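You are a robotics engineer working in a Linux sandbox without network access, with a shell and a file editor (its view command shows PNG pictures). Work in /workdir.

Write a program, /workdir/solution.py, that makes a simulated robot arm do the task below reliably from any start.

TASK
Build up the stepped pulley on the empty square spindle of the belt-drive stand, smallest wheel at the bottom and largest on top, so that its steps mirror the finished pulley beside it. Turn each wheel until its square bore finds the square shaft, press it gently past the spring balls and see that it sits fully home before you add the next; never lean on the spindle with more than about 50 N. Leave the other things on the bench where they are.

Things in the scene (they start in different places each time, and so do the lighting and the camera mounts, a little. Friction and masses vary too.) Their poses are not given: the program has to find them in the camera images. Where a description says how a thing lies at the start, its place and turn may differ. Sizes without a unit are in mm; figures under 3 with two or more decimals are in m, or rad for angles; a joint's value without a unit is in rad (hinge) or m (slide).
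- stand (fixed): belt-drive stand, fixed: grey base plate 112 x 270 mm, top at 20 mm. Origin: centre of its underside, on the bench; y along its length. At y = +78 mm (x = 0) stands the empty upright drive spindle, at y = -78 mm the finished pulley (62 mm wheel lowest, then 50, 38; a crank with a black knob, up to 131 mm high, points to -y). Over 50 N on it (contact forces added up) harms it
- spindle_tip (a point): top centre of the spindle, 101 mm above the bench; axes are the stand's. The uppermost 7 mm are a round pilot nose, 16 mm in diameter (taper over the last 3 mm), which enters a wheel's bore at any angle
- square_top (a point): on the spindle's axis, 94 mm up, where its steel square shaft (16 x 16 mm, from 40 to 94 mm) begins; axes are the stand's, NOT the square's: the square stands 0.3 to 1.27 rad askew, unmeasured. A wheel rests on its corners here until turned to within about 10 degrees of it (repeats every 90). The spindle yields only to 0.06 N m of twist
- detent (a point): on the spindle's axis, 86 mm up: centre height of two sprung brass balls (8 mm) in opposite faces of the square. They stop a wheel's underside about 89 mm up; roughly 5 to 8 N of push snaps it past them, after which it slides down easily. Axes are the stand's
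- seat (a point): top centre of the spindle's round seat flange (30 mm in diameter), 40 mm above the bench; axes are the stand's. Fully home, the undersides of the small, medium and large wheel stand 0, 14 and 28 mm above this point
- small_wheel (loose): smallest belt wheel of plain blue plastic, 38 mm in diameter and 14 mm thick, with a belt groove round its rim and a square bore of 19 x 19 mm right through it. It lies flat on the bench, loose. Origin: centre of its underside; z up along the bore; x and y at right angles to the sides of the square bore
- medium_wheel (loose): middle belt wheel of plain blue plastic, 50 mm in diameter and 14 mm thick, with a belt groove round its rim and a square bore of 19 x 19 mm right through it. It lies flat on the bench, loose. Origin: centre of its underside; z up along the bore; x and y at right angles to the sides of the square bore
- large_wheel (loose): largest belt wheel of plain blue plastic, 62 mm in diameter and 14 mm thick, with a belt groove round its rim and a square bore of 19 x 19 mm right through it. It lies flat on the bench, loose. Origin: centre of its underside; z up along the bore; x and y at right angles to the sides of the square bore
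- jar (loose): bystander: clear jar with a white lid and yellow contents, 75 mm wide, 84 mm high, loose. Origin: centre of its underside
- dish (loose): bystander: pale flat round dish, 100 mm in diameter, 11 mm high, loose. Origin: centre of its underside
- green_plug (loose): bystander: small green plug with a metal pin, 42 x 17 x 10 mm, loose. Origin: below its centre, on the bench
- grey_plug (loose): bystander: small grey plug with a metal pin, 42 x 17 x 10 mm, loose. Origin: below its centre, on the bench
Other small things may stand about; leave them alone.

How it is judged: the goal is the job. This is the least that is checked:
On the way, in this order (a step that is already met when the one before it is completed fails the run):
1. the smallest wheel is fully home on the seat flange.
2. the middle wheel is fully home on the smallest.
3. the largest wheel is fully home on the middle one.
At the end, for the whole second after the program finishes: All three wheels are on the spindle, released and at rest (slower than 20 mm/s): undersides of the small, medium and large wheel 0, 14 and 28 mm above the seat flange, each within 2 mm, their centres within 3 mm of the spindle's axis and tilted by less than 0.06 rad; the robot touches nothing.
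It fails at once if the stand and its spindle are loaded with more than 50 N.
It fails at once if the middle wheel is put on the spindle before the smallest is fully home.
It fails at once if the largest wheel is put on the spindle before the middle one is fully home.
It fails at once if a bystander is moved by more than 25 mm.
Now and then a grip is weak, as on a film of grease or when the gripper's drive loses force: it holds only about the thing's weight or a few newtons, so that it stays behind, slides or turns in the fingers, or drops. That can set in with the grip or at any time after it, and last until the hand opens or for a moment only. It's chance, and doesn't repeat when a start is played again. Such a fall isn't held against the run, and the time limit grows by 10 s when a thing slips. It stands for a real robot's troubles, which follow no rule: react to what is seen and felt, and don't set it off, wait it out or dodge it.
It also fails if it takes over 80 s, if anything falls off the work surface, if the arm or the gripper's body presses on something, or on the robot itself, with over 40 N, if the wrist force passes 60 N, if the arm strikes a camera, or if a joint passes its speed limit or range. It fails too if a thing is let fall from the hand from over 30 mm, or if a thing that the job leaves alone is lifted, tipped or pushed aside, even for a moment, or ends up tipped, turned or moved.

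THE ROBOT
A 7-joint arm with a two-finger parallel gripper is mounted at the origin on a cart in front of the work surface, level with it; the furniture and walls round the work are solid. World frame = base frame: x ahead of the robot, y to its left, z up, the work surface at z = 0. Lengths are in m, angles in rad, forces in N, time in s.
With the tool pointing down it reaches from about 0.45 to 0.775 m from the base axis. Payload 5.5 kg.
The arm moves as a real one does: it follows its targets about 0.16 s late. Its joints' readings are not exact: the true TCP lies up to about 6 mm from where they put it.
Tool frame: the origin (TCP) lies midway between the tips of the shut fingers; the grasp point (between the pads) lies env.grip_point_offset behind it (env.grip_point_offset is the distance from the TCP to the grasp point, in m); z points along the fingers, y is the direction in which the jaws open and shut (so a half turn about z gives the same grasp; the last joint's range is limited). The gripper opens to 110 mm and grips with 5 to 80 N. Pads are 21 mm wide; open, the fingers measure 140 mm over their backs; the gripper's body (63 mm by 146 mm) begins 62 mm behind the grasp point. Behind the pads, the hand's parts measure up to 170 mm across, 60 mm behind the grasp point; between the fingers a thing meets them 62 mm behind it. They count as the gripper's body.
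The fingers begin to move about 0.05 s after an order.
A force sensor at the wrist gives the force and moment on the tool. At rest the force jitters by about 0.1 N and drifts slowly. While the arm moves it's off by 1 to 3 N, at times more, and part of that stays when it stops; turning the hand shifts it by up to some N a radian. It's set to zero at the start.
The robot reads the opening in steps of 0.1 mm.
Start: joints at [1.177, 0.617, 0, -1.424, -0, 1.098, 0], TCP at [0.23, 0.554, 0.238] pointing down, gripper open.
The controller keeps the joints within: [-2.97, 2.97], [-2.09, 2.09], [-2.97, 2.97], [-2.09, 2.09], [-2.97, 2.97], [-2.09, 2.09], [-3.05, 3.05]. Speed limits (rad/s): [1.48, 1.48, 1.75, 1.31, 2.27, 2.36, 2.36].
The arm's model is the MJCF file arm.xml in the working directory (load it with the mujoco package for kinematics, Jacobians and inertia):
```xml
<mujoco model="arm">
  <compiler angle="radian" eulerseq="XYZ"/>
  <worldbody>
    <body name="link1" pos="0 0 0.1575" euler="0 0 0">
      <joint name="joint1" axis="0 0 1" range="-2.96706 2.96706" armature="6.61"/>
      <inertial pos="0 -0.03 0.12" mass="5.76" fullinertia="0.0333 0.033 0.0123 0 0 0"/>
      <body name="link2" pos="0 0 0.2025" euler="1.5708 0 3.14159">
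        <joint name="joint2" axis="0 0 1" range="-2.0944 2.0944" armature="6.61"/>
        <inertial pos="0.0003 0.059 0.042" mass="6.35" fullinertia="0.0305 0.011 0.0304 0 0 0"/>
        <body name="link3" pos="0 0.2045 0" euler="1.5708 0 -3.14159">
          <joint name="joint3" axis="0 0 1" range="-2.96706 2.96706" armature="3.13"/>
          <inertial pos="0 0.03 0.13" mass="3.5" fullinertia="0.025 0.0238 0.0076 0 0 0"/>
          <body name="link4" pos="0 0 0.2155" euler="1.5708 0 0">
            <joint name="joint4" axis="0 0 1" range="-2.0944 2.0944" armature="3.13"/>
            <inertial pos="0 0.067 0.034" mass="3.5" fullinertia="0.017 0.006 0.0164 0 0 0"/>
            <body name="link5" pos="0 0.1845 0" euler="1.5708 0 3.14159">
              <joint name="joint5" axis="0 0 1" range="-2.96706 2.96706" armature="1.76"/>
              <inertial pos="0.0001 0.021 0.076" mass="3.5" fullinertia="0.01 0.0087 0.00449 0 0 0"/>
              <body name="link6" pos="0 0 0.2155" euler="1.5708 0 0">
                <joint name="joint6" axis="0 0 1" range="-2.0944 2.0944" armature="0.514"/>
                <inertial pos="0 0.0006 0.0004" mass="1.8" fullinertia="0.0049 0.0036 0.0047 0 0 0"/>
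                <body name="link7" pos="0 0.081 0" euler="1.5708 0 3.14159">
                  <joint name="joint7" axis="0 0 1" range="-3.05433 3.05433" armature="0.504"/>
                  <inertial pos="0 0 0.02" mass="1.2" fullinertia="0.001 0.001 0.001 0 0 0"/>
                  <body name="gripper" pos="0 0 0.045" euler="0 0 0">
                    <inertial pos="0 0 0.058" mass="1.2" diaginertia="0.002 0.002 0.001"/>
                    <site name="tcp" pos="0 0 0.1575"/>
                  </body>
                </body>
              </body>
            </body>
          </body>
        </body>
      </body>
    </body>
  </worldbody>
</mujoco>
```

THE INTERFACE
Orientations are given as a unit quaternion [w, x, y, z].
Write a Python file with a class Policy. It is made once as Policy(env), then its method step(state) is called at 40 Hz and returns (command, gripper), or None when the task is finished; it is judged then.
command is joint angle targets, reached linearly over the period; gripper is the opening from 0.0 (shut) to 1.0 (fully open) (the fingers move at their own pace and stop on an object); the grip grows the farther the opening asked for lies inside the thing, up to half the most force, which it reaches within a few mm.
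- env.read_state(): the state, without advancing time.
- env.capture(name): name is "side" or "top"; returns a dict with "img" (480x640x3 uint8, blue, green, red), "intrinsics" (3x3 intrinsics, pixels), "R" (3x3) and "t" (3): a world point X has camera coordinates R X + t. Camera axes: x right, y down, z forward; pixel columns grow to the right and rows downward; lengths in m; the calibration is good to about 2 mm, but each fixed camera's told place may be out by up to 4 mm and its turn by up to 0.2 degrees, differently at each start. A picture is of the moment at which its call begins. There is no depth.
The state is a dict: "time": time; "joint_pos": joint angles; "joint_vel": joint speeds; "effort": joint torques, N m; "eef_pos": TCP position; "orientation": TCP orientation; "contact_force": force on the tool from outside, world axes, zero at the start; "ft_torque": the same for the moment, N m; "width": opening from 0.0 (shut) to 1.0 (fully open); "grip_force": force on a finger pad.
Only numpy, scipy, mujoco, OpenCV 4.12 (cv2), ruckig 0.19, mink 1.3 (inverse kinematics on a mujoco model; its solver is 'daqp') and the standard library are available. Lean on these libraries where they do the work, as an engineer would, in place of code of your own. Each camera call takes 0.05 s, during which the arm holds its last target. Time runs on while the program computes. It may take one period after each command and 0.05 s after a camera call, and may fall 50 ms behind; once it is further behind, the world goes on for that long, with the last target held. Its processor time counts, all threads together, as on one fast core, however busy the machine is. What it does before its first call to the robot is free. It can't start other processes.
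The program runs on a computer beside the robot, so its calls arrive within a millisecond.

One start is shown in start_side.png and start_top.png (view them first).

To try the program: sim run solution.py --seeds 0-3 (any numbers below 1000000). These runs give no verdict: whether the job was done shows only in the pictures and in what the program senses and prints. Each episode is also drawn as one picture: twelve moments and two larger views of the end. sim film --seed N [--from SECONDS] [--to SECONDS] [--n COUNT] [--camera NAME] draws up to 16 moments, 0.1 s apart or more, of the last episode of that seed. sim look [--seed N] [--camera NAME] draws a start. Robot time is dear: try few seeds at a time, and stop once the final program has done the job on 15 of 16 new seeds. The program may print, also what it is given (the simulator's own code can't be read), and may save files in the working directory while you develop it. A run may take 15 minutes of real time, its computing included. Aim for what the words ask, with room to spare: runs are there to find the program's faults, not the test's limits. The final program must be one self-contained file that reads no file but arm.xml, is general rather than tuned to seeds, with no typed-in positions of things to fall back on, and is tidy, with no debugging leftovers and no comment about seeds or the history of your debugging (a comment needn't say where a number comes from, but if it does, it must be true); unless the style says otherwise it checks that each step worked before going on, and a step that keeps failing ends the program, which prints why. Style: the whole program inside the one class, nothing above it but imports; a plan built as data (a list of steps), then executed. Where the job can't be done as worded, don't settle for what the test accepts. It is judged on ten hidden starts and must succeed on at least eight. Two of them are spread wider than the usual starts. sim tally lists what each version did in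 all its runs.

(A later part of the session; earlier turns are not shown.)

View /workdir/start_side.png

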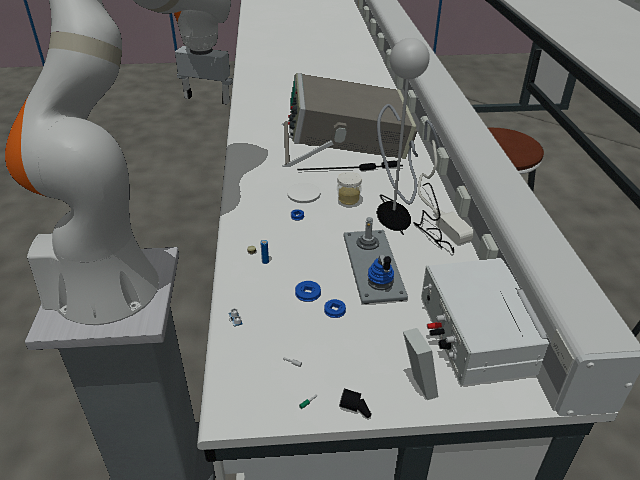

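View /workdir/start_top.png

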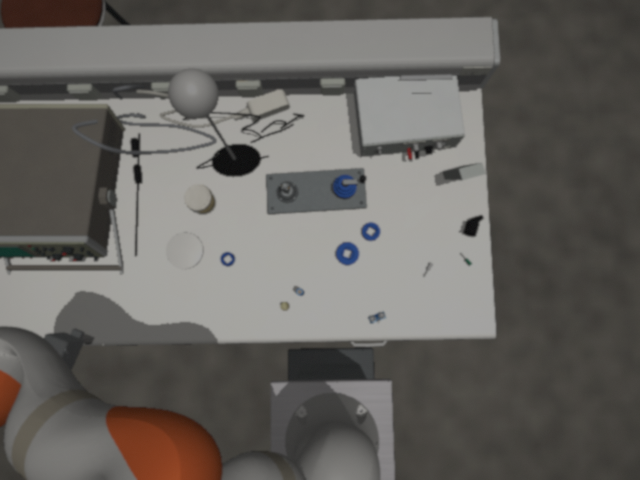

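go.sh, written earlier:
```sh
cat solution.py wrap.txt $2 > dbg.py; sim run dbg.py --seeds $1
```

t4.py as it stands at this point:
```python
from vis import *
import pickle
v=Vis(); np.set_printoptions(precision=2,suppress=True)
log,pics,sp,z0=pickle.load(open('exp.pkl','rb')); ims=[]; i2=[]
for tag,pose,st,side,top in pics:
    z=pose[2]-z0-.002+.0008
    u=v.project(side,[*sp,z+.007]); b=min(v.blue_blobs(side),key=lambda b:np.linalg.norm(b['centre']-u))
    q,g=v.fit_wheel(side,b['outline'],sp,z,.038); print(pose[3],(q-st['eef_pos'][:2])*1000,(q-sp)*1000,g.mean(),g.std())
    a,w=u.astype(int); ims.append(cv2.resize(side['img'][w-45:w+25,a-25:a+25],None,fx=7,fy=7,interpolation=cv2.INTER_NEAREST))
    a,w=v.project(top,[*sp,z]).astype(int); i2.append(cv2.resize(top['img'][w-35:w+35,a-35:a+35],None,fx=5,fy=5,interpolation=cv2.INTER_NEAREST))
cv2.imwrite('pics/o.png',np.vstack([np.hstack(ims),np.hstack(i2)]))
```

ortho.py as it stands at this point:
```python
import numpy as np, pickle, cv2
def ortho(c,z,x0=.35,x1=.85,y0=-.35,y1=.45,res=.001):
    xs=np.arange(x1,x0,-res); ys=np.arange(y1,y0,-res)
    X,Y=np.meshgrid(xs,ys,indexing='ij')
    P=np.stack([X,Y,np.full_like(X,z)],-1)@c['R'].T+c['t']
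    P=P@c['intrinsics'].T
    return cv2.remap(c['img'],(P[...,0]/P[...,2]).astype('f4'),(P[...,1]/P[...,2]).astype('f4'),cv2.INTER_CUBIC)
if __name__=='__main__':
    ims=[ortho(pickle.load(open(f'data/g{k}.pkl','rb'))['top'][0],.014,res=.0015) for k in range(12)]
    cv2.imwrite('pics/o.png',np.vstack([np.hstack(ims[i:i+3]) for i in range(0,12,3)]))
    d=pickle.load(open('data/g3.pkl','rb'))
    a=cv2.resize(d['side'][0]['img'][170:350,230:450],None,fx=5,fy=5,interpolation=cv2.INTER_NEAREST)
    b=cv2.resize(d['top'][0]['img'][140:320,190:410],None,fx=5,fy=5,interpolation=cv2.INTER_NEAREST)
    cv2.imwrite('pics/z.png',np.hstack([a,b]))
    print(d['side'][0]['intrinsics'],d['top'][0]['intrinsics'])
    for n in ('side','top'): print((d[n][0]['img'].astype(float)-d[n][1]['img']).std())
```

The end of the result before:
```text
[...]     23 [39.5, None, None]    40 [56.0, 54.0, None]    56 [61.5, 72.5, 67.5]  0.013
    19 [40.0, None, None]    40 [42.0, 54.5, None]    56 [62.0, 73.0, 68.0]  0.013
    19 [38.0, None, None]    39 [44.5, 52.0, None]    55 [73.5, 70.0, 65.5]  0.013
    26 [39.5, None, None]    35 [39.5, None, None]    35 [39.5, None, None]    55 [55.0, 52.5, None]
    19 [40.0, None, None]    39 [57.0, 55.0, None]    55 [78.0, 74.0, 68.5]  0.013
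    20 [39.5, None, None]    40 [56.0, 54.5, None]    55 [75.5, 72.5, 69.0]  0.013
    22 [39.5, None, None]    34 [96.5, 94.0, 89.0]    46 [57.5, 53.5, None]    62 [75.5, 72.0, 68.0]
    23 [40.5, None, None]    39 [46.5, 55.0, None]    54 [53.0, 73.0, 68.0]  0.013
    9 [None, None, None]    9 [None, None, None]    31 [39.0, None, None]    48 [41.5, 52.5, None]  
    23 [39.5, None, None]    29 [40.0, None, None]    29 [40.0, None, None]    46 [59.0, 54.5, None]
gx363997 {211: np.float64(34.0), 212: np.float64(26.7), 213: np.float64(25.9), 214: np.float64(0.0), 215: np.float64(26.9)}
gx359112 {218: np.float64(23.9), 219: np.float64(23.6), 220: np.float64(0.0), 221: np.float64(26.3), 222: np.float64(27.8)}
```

```bash
cd /workdir; for s in 106 214 220; do sh go.sh $s > out_$s.txt; cat out_$s.txt; done
```

```text
seed 106: ran (55.3 s, 0.12 s of it while the program computed)
  peaks (forces smoothed over 0.04 s; joint_speed as a share of its limit): {'wrist_N': 16.26, 'joint_speed': 0.8}
  printed:
    logs/32168.pkl
     10.3  | touch_d 2.1s -1.0 | pick 5.1s w 36.8 | line_up 5.2s e [0.  0.8] gap [-0.2 -0.5] sag 0.0 sh 1.0
     21.4  | centre_ 2.2s daxis [-1.2 -1.3] e [0.  0.8] | thread 5.9s h 91.0 peak lift 5.9 side 4.5 | press 4.3s h 39.5 peak lift 15.9 side 4.6 | inspect 1.0s seen 38.0
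     30.0  | touch_d 1.0s -1.0 | pick 3.4s w 48.8 | line_up 5.1s e [ 0.  -0.1] gap [-0.2 -0.5] sag 0.0 sh 1.0
     38.0  | thread 2.8s h 91.0 peak lift 1.8 side 0.7 | press 4.2s h 53.4 peak lift 14.2 side 3.7 | inspect 1.0s seen 52.5
     46.6  | touch_d 1.1s -1.2 | pick 3.5s w 60.9 | line_up 5.1s e [ 0.  -0.9] gap [-0.1 -0.2] sag 0.0 sh 1.0
     54.0  | turn_un 1.1s turned -0.48 | thread 3.6s h 91.0 peak lift 7.5 side 1.6 | press 2.8s h 67.2 peak lift 14.9 side 2.9 | inspect 0.9s seen 66.5
    All three wheels are home after 54.0 s.
seed 106 drawn, picture: /workdir/pics/film_78_106.png
1 run
seed 214: ran (57.8 s, 0.12 s of it while the program computed)
  peaks (forces smoothed over 0.04 s; joint_speed as a share of its limit): {'wrist_N': 19.23, 'joint_speed': 0.8}
  printed:
    logs/63997.pkl
     10.8  | touch_d 2.1s -1.1 | pick 5.5s w 37.0 | line_up 5.3s e [0. 3.] gap [ 2.  15.3] sag 0.0 sh 1.0
     24.2  | centre_ 2.6s daxis [-0.5  3. ] e [0. 3.] | turn_un 1.9s turned 0.88 | thread 8.2s h 91.0 peak lift 7.6 side 5.1 | press 4.2s h 39.3 peak lift 15.1 side 4.0 | inspect 1.0s seen 41.0
     33.0  | touch_d 1.0s -1.0 | pick 3.4s w 48.8 | line_up 5.4s e [ 0.  -0.1] gap [ 2.  15.3] sag 0.1 sh 1.0
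     41.3  | turn_un 1.4s turned 0.62 | thread 3.9s h 91.2 peak lift 7.7 side 1.6 | press 3.5s h 53.3 peak lift 15.4 side 3.9 | inspect 1.0s seen 55.0
     49.3  | touch_d 1.1s -1.5 | pick 3.2s w 60.9 | line_up 4.8s e [0.  1.2] gap [ 2.2 15.6] sag 0.0 sh 1.0
     56.5  | turn_un 0.9s turned -0.31 | thread 3.5s h 91.1 peak lift 6.6 side 1.1 | press 2.8s h 67.3 peak lift 14.8 side 3.8 | inspect 0.9s seen 69.0
    All three wheels are home after 56.5 s.
seed 214 drawn, picture: /workdir/pics/film_79_214.png
1 run
seed 220: ran (58.41 s, 0.13 s of it while the program computed)
  peaks (forces smoothed over 0.04 s; joint_speed as a share of its limit): {'wrist_N': 16.78, 'joint_speed': 0.8}
  printed:
    logs/59112.pkl
     11.4  | touch_d 2.1s -1.0 | pick 5.7s w 37.0 | line_up 5.7s e [0.  4.9] gap [ 2.2 -5.6] sag 0.0 sh 0.97
     24.4  | centre_ 2.4s daxis [ 0.3 -1.2] e [0.  4.9] | turn_un 1.9s turned -0.93 | thread 7.7s h 91.2 peak lift 7.6 side 3.9 | press 4.2s h 39.5 peak lift 18.9 side 4.7 | inspect 1.0s seen 39.0
     33.0  | touch_d 1.1s -1.3 | pick 3.3s w 48.8 | line_up 5.3s e [ 0.  -1.4] gap [ 2.3 -5.2] sag 0.0 sh 1.0
     41.9  | turn_un 2.1s turned 1.01 | thread 4.6s h 91.1 peak lift 6.7 side 0.9 | press 3.4s h 53.4 peak lift 17.1 side 2.9 | inspect 1.0s seen 52.5
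     50.5  | touch_d 1.0s -1.2 | pick 3.5s w 60.9 | line_up 5.1s e [0.  1.6] gap [ 2.3 -5.2] sag 0.1 sh 1.0
     57.1  | thread 2.8s h 91.0 peak lift 1.1 side 1.0 | press 2.9s h 67.3 peak lift 16.9 side 4.6 | inspect 0.9s seen 67.0
    All three wheels are home after 57.1 s.
seed 220 drawn, picture: /workdir/pics/film_80_220.png
1 run
```

```bash
cd /workdir; sim run solution.py --seeds 300-307 | grep -v -e printed: ; sim run solution.py --seeds 308-315 | grep -v -e printed:
```

```text
seed 300: ran (58.18 s, 0.12 s of it while the program computed)
  peaks (forces smoothed over 0.04 s; joint_speed as a share of its limit): {'wrist_N': 13.85, 'joint_speed': 0.8}
    All three wheels are home after 56.8 s.
seed 301: ran (58.03 s, 0.13 s of it while the program computed)
  peaks (forces smoothed over 0.04 s; joint_speed as a share of its limit): {'wrist_N': 18.04, 'joint_speed': 0.8}
    All three wheels are home after 56.7 s.
seed 302: ran (58.78 s, 0.12 s of it while the program computed)
  peaks (forces smoothed over 0.04 s; joint_speed as a share of its limit): {'wrist_N': 14.95, 'joint_speed': 0.8}
    All three wheels are home after 57.4 s.
seed 303: ran (57.49 s, 0.12 s of it while the program computed)
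  peaks (forces smoothed over 0.04 s; joint_speed as a share of its limit): {'wrist_N': 14.31, 'joint_speed': 0.8}
    All three wheels are home after 56.1 s.
seed 304: ran (61.25 s, 0.12 s of it while the program computed)
  peaks (forces smoothed over 0.04 s; joint_speed as a share of its limit): {'wrist_N': 16.21, 'joint_speed': 0.8}
    37.0 s, medium wheel, press: it stopped 3 mm short of home.
    All three wheels are home after 59.9 s.
seed 305: ran (57.82 s, 0.12 s of it while the program computed)
  peaks (forces smoothed over 0.04 s; joint_speed as a share of its limit): {'wrist_N': 12.33, 'joint_speed': 0.8}
    All three wheels are home after 56.5 s.
seed 306: ran (57.42 s, 0.12 s of it while the program computed)
  peaks (forces smoothed over 0.04 s; joint_speed as a share of its limit): {'wrist_N': 15.84, 'joint_speed': 0.8}
    All three wheels are home after 56.1 s.
seed 307: ran (57.0 s, 0.12 s of it while the program computed)
  peaks (forces smoothed over 0.04 s; joint_speed as a share of its limit): {'wrist_N': 18.59, 'joint_speed': 0.8}
    All three wheels are home after 55.6 s.
seed 300 drawn, picture: /workdir/pics/film_88_300.png
seed 301 drawn, picture: /workdir/pics/film_88_301.png
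seed 302 drawn, picture: /workdir/pics/film_88_302.png
seed 303 drawn, picture: /workdir/pics/film_88_303.png
seed 304 drawn, picture: /workdir/pics/film_88_304.png
seed 305 drawn, picture: /workdir/pics/film_88_305.png
seed 306 drawn, picture: /workdir/pics/film_88_306.png
seed 307 drawn, picture: /workdir/pics/film_88_307.png
8 run
seed 308: ran (57.35 s, 0.12 s of it while the program computed)
  peaks (forces smoothed over 0.04 s; joint_speed as a share of its limit): {'wrist_N': 17.92, 'joint_speed': 0.8}
    All three wheels are home after 56.0 s.
seed 309: ran (60.74 s, 0.14 s of it while the program computed)
  peaks (forces smoothed over 0.04 s; joint_speed as a share of its limit): {'wrist_N': 11.92, 'joint_speed': 0.8}
    12.6 s, small wheel, thread: the grip gave way.
    All three wheels are home after 59.4 s.
seed 310: ran (59.11 s, 0.13 s of it while the program computed)
  peaks (forces smoothed over 0.04 s; joint_speed as a share of its limit): {'wrist_N': 17.97, 'joint_speed': 0.8}
    All three wheels are home after 57.8 s.
seed 311: ran (56.98 s, 0.12 s of it while the program computed)
  peaks (forces smoothed over 0.04 s; joint_speed as a share of its limit): {'wrist_N': 16.32, 'joint_speed': 0.8}
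    All three wheels are home after 55.6 s.
seed 312: ran (56.65 s, 0.12 s of it while the program computed)
  peaks (forces smoothed over 0.04 s; joint_speed as a share of its limit): {'wrist_N': 15.86, 'joint_speed': 0.8}
    All three wheels are home after 55.3 s.
seed 313: ran (58.26 s, 0.13 s of it while the program computed)
  peaks (forces smoothed over 0.04 s; joint_speed as a share of its limit): {'wrist_N': 19.35, 'joint_speed': 0.8}
    All three wheels are home after 56.9 s.
seed 314: ran (56.43 s, 0.13 s of it while the program computed)
  peaks (forces smoothed over 0.04 s; joint_speed as a share of its limit): {'wrist_N': 16.05, 'joint_speed': 0.8}
    All three wheels are home after 55.1 s.
seed 315: ran (64.81 s, 0.13 s of it while the program computed)
  peaks (forces smoothed over 0.04 s; joint_speed as a share of its limit): {'wrist_N': 12.45, 'joint_speed': 0.8}
    6.4 s, small wheel, pick: the jaws did not get a firm grip on its full width.
    All three wheels are home after 63.5 s.
seed 308 drawn, picture: /workdir/pics/film_96_308.png
seed 309 drawn, picture: /workdir/pics/film_96_309.png
seed 310 drawn, picture: /workdir/pics/film_96_310.png
seed 311 drawn, picture: /workdir/pics/film_96_311.png
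seed 312 drawn, picture: /workdir/pics/film_96_312.png
seed 313 drawn, picture: /workdir/pics/film_96_313.png
seed 314 drawn, picture: /workdir/pics/film_96_314.png
seed 315 drawn, picture: /workdir/pics/film_96_315.png
8 run
```

```bash
cd /workdir; python - <<'E'
import glob,cv2,numpy as np
A=[];B=[]
for s in range(300,316):
    im=cv2.imread(glob.glob(f'pics/film_*_{s}.png')[0]); end=im[675:,600:]
    a=cv2.resize(end[130:310,270:410],None,fx=2.2,fy=2.2,interpolation=cv2.INTER_CUBIC); cv2.putText(a,str(s),(3,20),0,.7,(0,0,255),2); A.append(a)
    st=im[:225,:300]; en=im[450:675,900:1200]
    B.append(cv2.resize(np.dstack([st.mean(2),st.mean(2),en.mean(2)]).astype('u1')[60:210,90:240],None,fx=2.6,fy=2.6,interpolation=cv2.INTER_CUBIC))
cv2.imwrite('pics/o.png',np.vstack([np.hstack((A+[0*a]*2)[i:i+6]) for i in (0,6,12)]))
cv2.imwrite('pics/z.png',np.vstack([np.hstack(B[i:i+4]) for i in (0,4,8,12)]))
E
sim tally | tail -25; python -m pyflakes solution.py 2>&1 | head -3; sed -n '/^    # -.* seeing/,$p' solution.py | head -120; grep -n -i -e seed -e debug solution.py
```

View /workdir/pics/o.png

View /workdir/pics/z.png

```text
versions 1-1: 12 runs
version 2, exp1.py: 1 runs, on seeds 0; peak wrist force 61 N, highest fall 0 mm, largest shift of a thing to be left alone 0 mm
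version 3, exp1.py: 1 runs, on seeds 0; peak wrist force 13 N, highest fall 0 mm, largest shift of a thing to be left alone 0 mm
version 4, dbg.py: 2 runs, on seeds 0-1; peak wrist force 20 N, highest fall 1 mm, largest shift of a thing to be left alone 0 mm
version 5, dbg.py: 4 runs, on seeds 2-5; peak wrist force 14 N, highest fall 0 mm, largest shift of a thing to be left alone 0 mm
version 6, dbg.py: 10 runs, on seeds 3-12; peak wrist force 20 N, highest fall 0 mm, largest shift of a thing to be left alone 0 mm
version 7, dbg.py: 1 runs, on seeds 8; peak wrist force 16 N, highest fall 6 mm, largest shift of a thing to be left alone 0 mm
version 8, dbg.py: 1 runs, on seeds 7; peak wrist force 15 N, highest fall 1 mm, largest shift of a thing to be left alone 0 mm
version 9, solution.py: 8 runs, on seeds 100-107; peak wrist force 19 N, highest fall 0 mm, largest shift of a thing to be left alone 0 mm
version 10, dbg.py: 1 runs, on seeds 106; peak wrist force 16 N, highest fall 0 mm, largest shift of a thing to be left alone 0 mm
version 11, grab.py: 36 runs, on seeds 200-235; peak wrist force 0 N, highest fall 0 mm, largest shift of a thing to be left alone 0 mm
version 12, dbg.py: 3 runs, on seeds 106,214,220; peak wrist force 19 N, highest fall 0 mm, largest shift of a thing to be left alone 0 mm
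version 13, solution.py as it stands: 16 runs, on seeds 300-315; peak wrist force 19 N, highest fall 2 mm, largest shift of a thing to be left alone 0 mm
    # ---------------------------------------------------------------- seeing

    def read_scene(self):
        top, side = self.env.capture("top"), self.env.capture("side")
        self.side_eye = -side["R"].T @ side["t"]
        for name, view in (("top", top), ("side", side)):
            self.blue_level[name] = np.partition(self.blueness(view).ravel(), -300)[-300]

        self.plate = self.find_plate(top)
        if self.plate is None:
            return "the stand is not to be seen"
        self.lying = self.find_wheels(top)
        if len(self.lying) < len(self.DIAMETER):
            return "not all three wheels are to be seen"
        self.camera_gap = np.median([self.fit_wheel(side, self.outline_near(side, place), place, wheel)[0] - place[:2]
                                     for wheel, place in self.lying.items()], axis=0)

        # Shadows do not disturb the finished pulley's blue rim, so the spindle is measured off from that.
        half_span = self.turned([0, self.AXLE_Y], self.plate[2])
        place = np.append(self.plate[:2] + self.camera_gap - half_span, self.HOME_Z["small"])
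        outline = self.outline_near(side, place)
        front = outline[outline[:, 1] > self.project(side, place + [0, 0, self.THICK])[1]]
        pulley, share = self.fit_wheel(side, front, place, "large")
        if share < 0.35 or np.linalg.norm(pulley - place[:2]) > 0.015:
            return "the two cameras disagree about the stand"
        self.spindle = pulley + 2 * half_span
        self.hover = self.clear_spot(side)
        self.axis = self.spindle - self.camera_gap / 2
        self.clutter = self.find_clutter(top)
        return None

    def clear_spot(self, side):
        """The place nearest above the spindle at which nothing blue lies behind a held wheel."""
        spots = [np.array([self.spindle[0] + dx, self.spindle[1], self.HOVER_Z + dz])
                 for dx in np.arange(-5, 4) * 0.02 for dz in np.arange(4) * 0.02]
        return min(spots, key=lambda spot: self.blue_near(side, spot, 16)[0].sum()
                   + 100 * np.linalg.norm(spot - [*self.spindle, self.HOVER_Z]))

    def find_wheels(self, top):
        """Places of the blue rings that lie flat on the bench or on the base plate."""
        found = {}
        for blob in self.blue_blobs(top):
            local = self.turned(self.on_plane(top, blob["centre"], self.PLATE_Z) - self.plate[:2], -self.plate[2])
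            floor = self.PLATE_Z if np.all(np.abs(local) < self.PLATE_HALF) else 0.0
            centre = self.on_plane(top, blob["centre"], floor + self.THICK / 2)
            across = 2 * np.linalg.norm(self.on_plane(top, blob["outline"], floor + self.THICK / 2) - centre, axis=1)
            mounted = floor > 0 and np.hypot(local[0], abs(local[1]) - self.AXLE_Y) < 0.025
            for wheel, diameter in self.DIAMETER.items():
                if blob["hole"] > 8 and not mounted and abs(across.mean() - diameter) < 0.005 and across.std() < 0.005:
                    found[wheel] = np.array([*centre, floor])
        return found

    def find_clutter(self, top):
        """Bench points at which the top picture shows an edge, even one as faint as the dish's."""
        grey = cv2.GaussianBlur(np.log(top["img"].mean(2) + 10), (0, 0), 0.8)
        pixels = np.argwhere(np.hypot(*np.gradient(grey)) > 0.008)[:, ::-1]
        return self.on_plane(top, pixels, 0.007)

    def sight_held(self, wheel):
        """Where the side camera sees the hovering wheel, relative to the arm's reading; None if it is not level."""
        side = self.env.capture("side")
        place = np.array([*(self.pose[:2] + (0 if self.hand_gap is None else self.hand_gap)), self.hover[2]])
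        centre, share = self.fit_wheel(side, self.outline_near(side, place), place, wheel)
        return centre - self.pose[:2] if share > 0.7 else None

    def height_on_spindle(self, wheel):
        """The height at which the side camera shows this wheel on the spindle, above the smaller ones, or None."""
        side = self.env.capture("side")
        mask, corner = self.blue_near(side, [*self.spindle, 0.07], 26)
        pixels, votes = np.argwhere(np.ones_like(mask))[:, ::-1] + corner, np.where(mask.ravel(), 1, -1)

        def covered(name, place, margin=0):
            return np.clip(margin + 0.5 - self.silhouette_gaps(side, pixels, place, name)[0], 0, 1)

        # Pixels of the shaft and of the other wheels, mounted or still loose, say nothing about this one.
        foot, tip = self.project(side, [[*self.spindle, 0.0], [*self.spindle, self.TIP_Z]])
        across = self.turned((tip - foot) / np.linalg.norm(tip - foot), np.pi / 2)
        silent = [np.abs((pixels - foot) @ across) < 4]
        for name, home in self.HOME_Z.items():
            if home < self.HOME_Z[wheel]:
                silent.append(covered(name, [*self.spindle, home]))
            elif name != wheel:
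                silent.append(covered(name, self.lying[name] + [*self.camera_gap, 0], margin=2))
        silent = np.max(silent, axis=0)

        def match(z):
            own = np.maximum(covered(wheel, [*self.spindle, z]) - silent, 0)
            return own @ votes, own.sum()

        coarse = max(np.arange(self.HOME_Z[wheel] - 0.006, 0.106, 0.003), key=lambda z: match(z)[0])
        height = max(coarse + np.arange(-4, 5) * 0.0005, key=lambda z: match(z)[0])
        agreement, area = match(height)
        return height if agreement > max(0.3 * area, 8) else None

    def bench_colour(self, view):
        """Typical colour of the bench within the arm's reach."""
        grid = np.stack(np.meshgrid(np.linspace(0.35, 0.7, 20), np.linspace(-0.3, 0.35, 30)), -1).reshape(-1, 2)
        u, v = np.rint(self.project(view, self.at_height(grid, 0.0))).astype(int).T
        return np.median(view["img"][v.clip(0, 479), u.clip(0, 639)], axis=0)

    def blueness(self, view):
        """Blue minus red as a share of the brightness, so that shadow matters little; the bench counts as white."""
        bench = self.bench_colour(view)
        gain = (bench.mean() / bench).astype(np.float32)
        blue, red = view["img"][..., 0] * gain[0], view["img"][..., 2] * gain[2]
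        return (blue - red) / (blue + 50)

    @staticmethod
    def outline_of(mask):
        """Points (u, v) midway between a mask's pixels and their outside neighbours."""
        mask = np.pad(mask, 1)
        across = np.argwhere(mask[:, 1:] != mask[:, :-1]) + [0, 0.5]
        down = np.argwhere(mask[1:] != mask[:-1]) + [0.5, 0]
        return np.vstack([across, down])[:, ::-1] - 1

    def blue_blobs(self, top):
        labels, _ = ndimage.label(self.blueness(top) > 0.38 * self.blue_level["top"], np.ones((3, 3)))
        blobs = []
        for index, box in enumerate(ndimage.find_objects(labels), 1):
            patch = labels[box] == index
```

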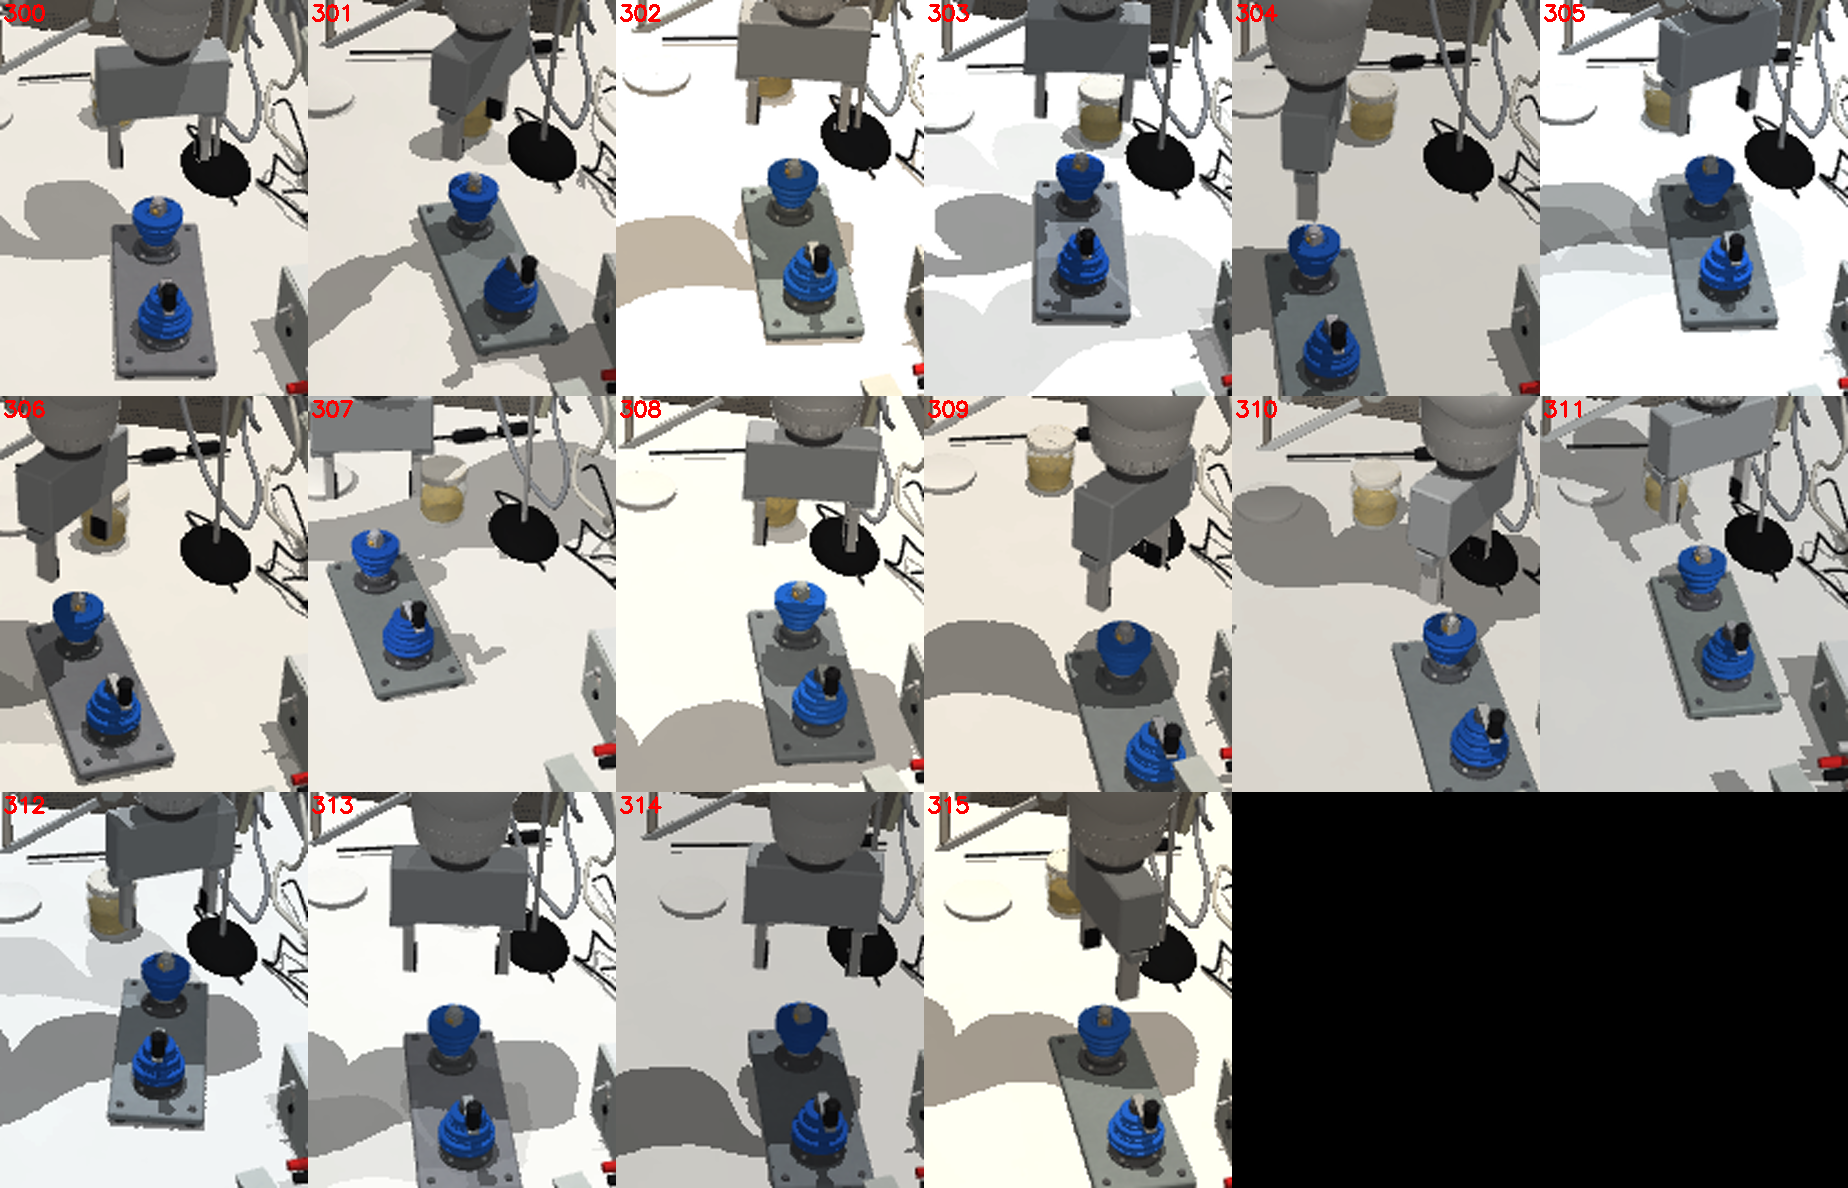

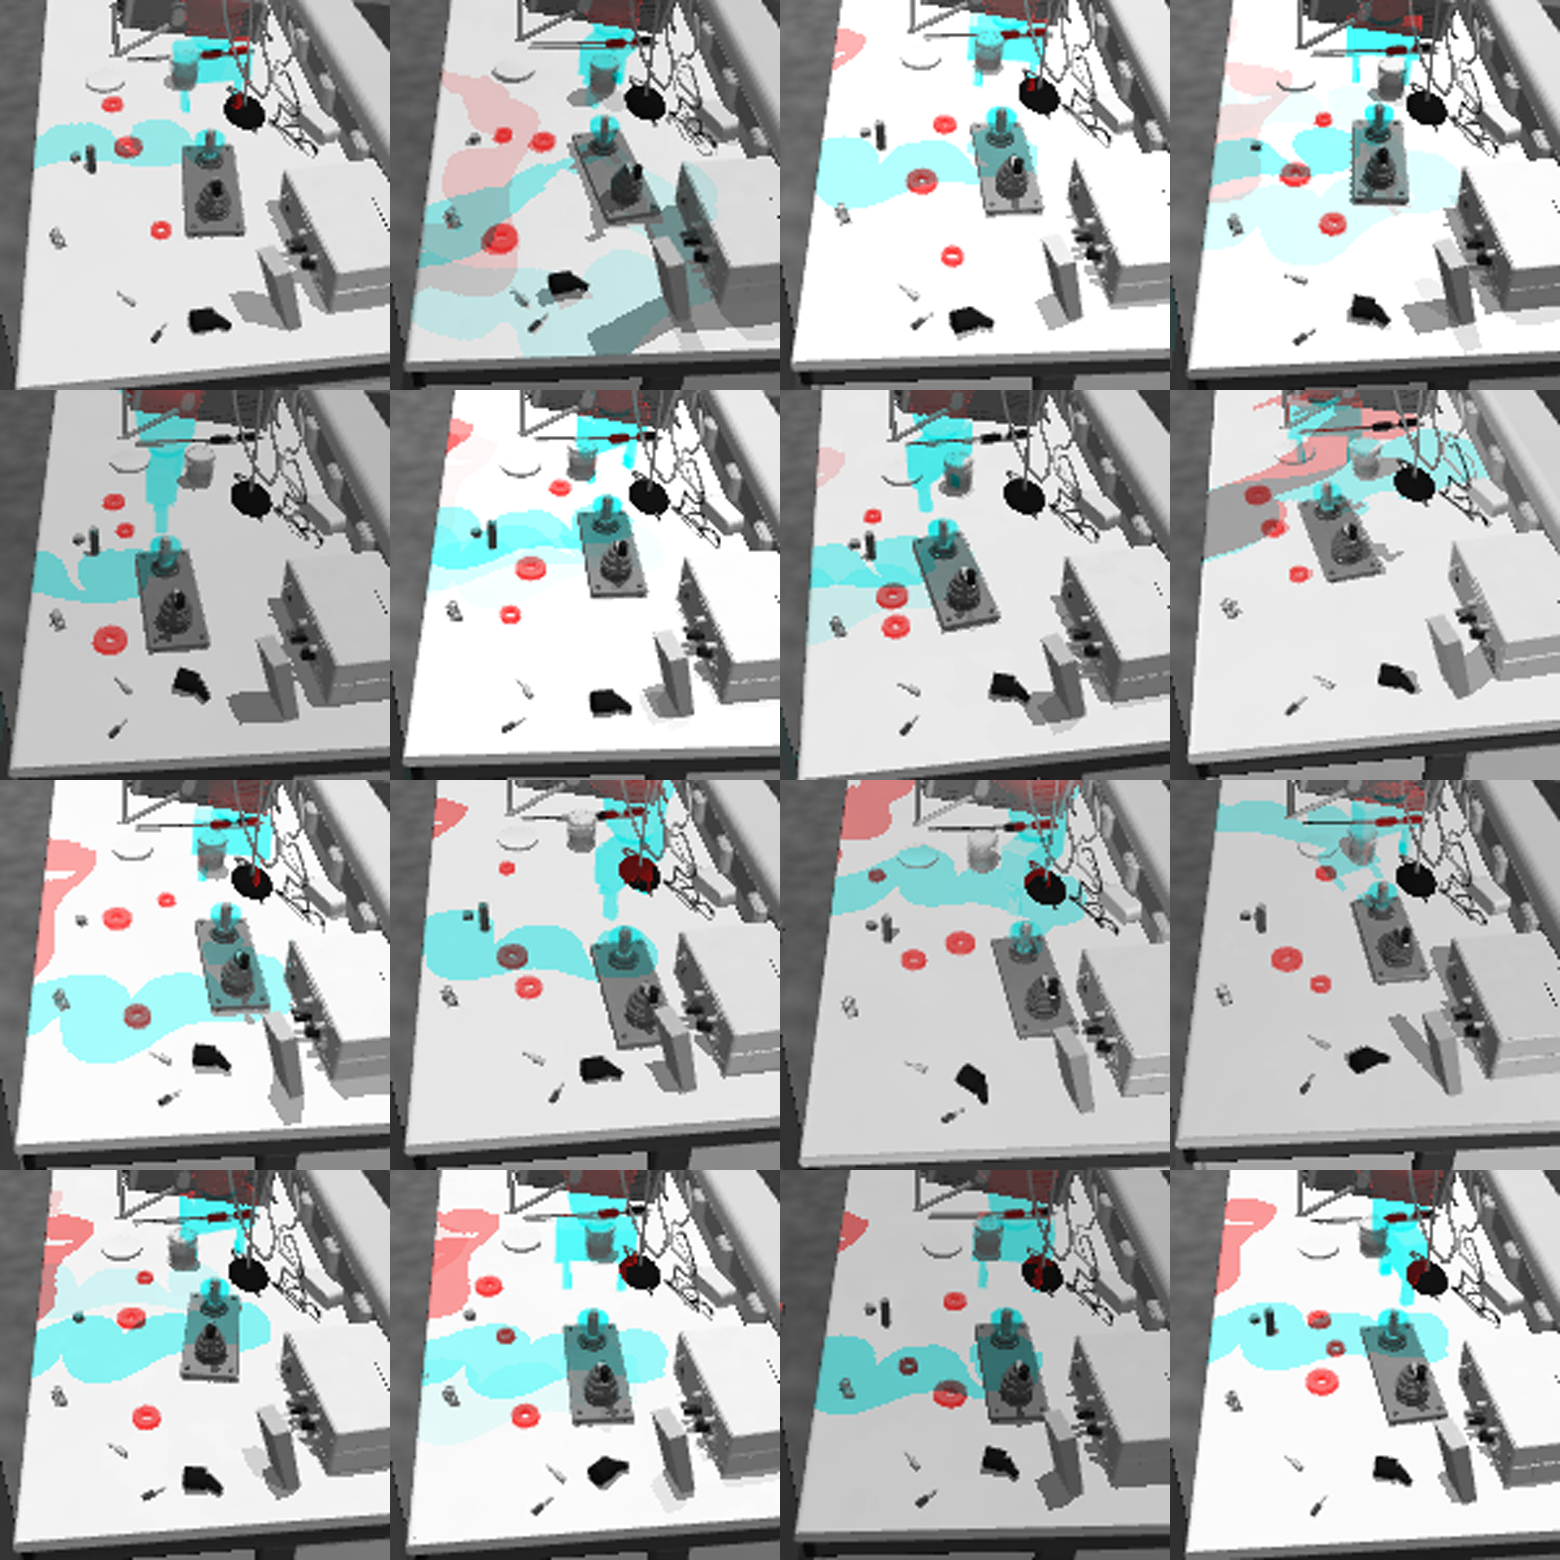

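```bash
cd /workdir; mkdir -p dev; mv t[0-9]*.py ed.py vis.py v1.py dbg.py exp* grab.py ortho.py show.py go.sh *.txt data logs old dev/; rm -rf __pycache__; ls; sim tally | tail -1
```

```text
arm.xml
dev
pics
solution.py
start_side.png
start_top.png
version 13, solution.py as it stands: 16 runs, on seeds 300-315; peak wrist force 19 N, highest fall 2 mm, largest shift of a thing to be left alone 0 mm
```

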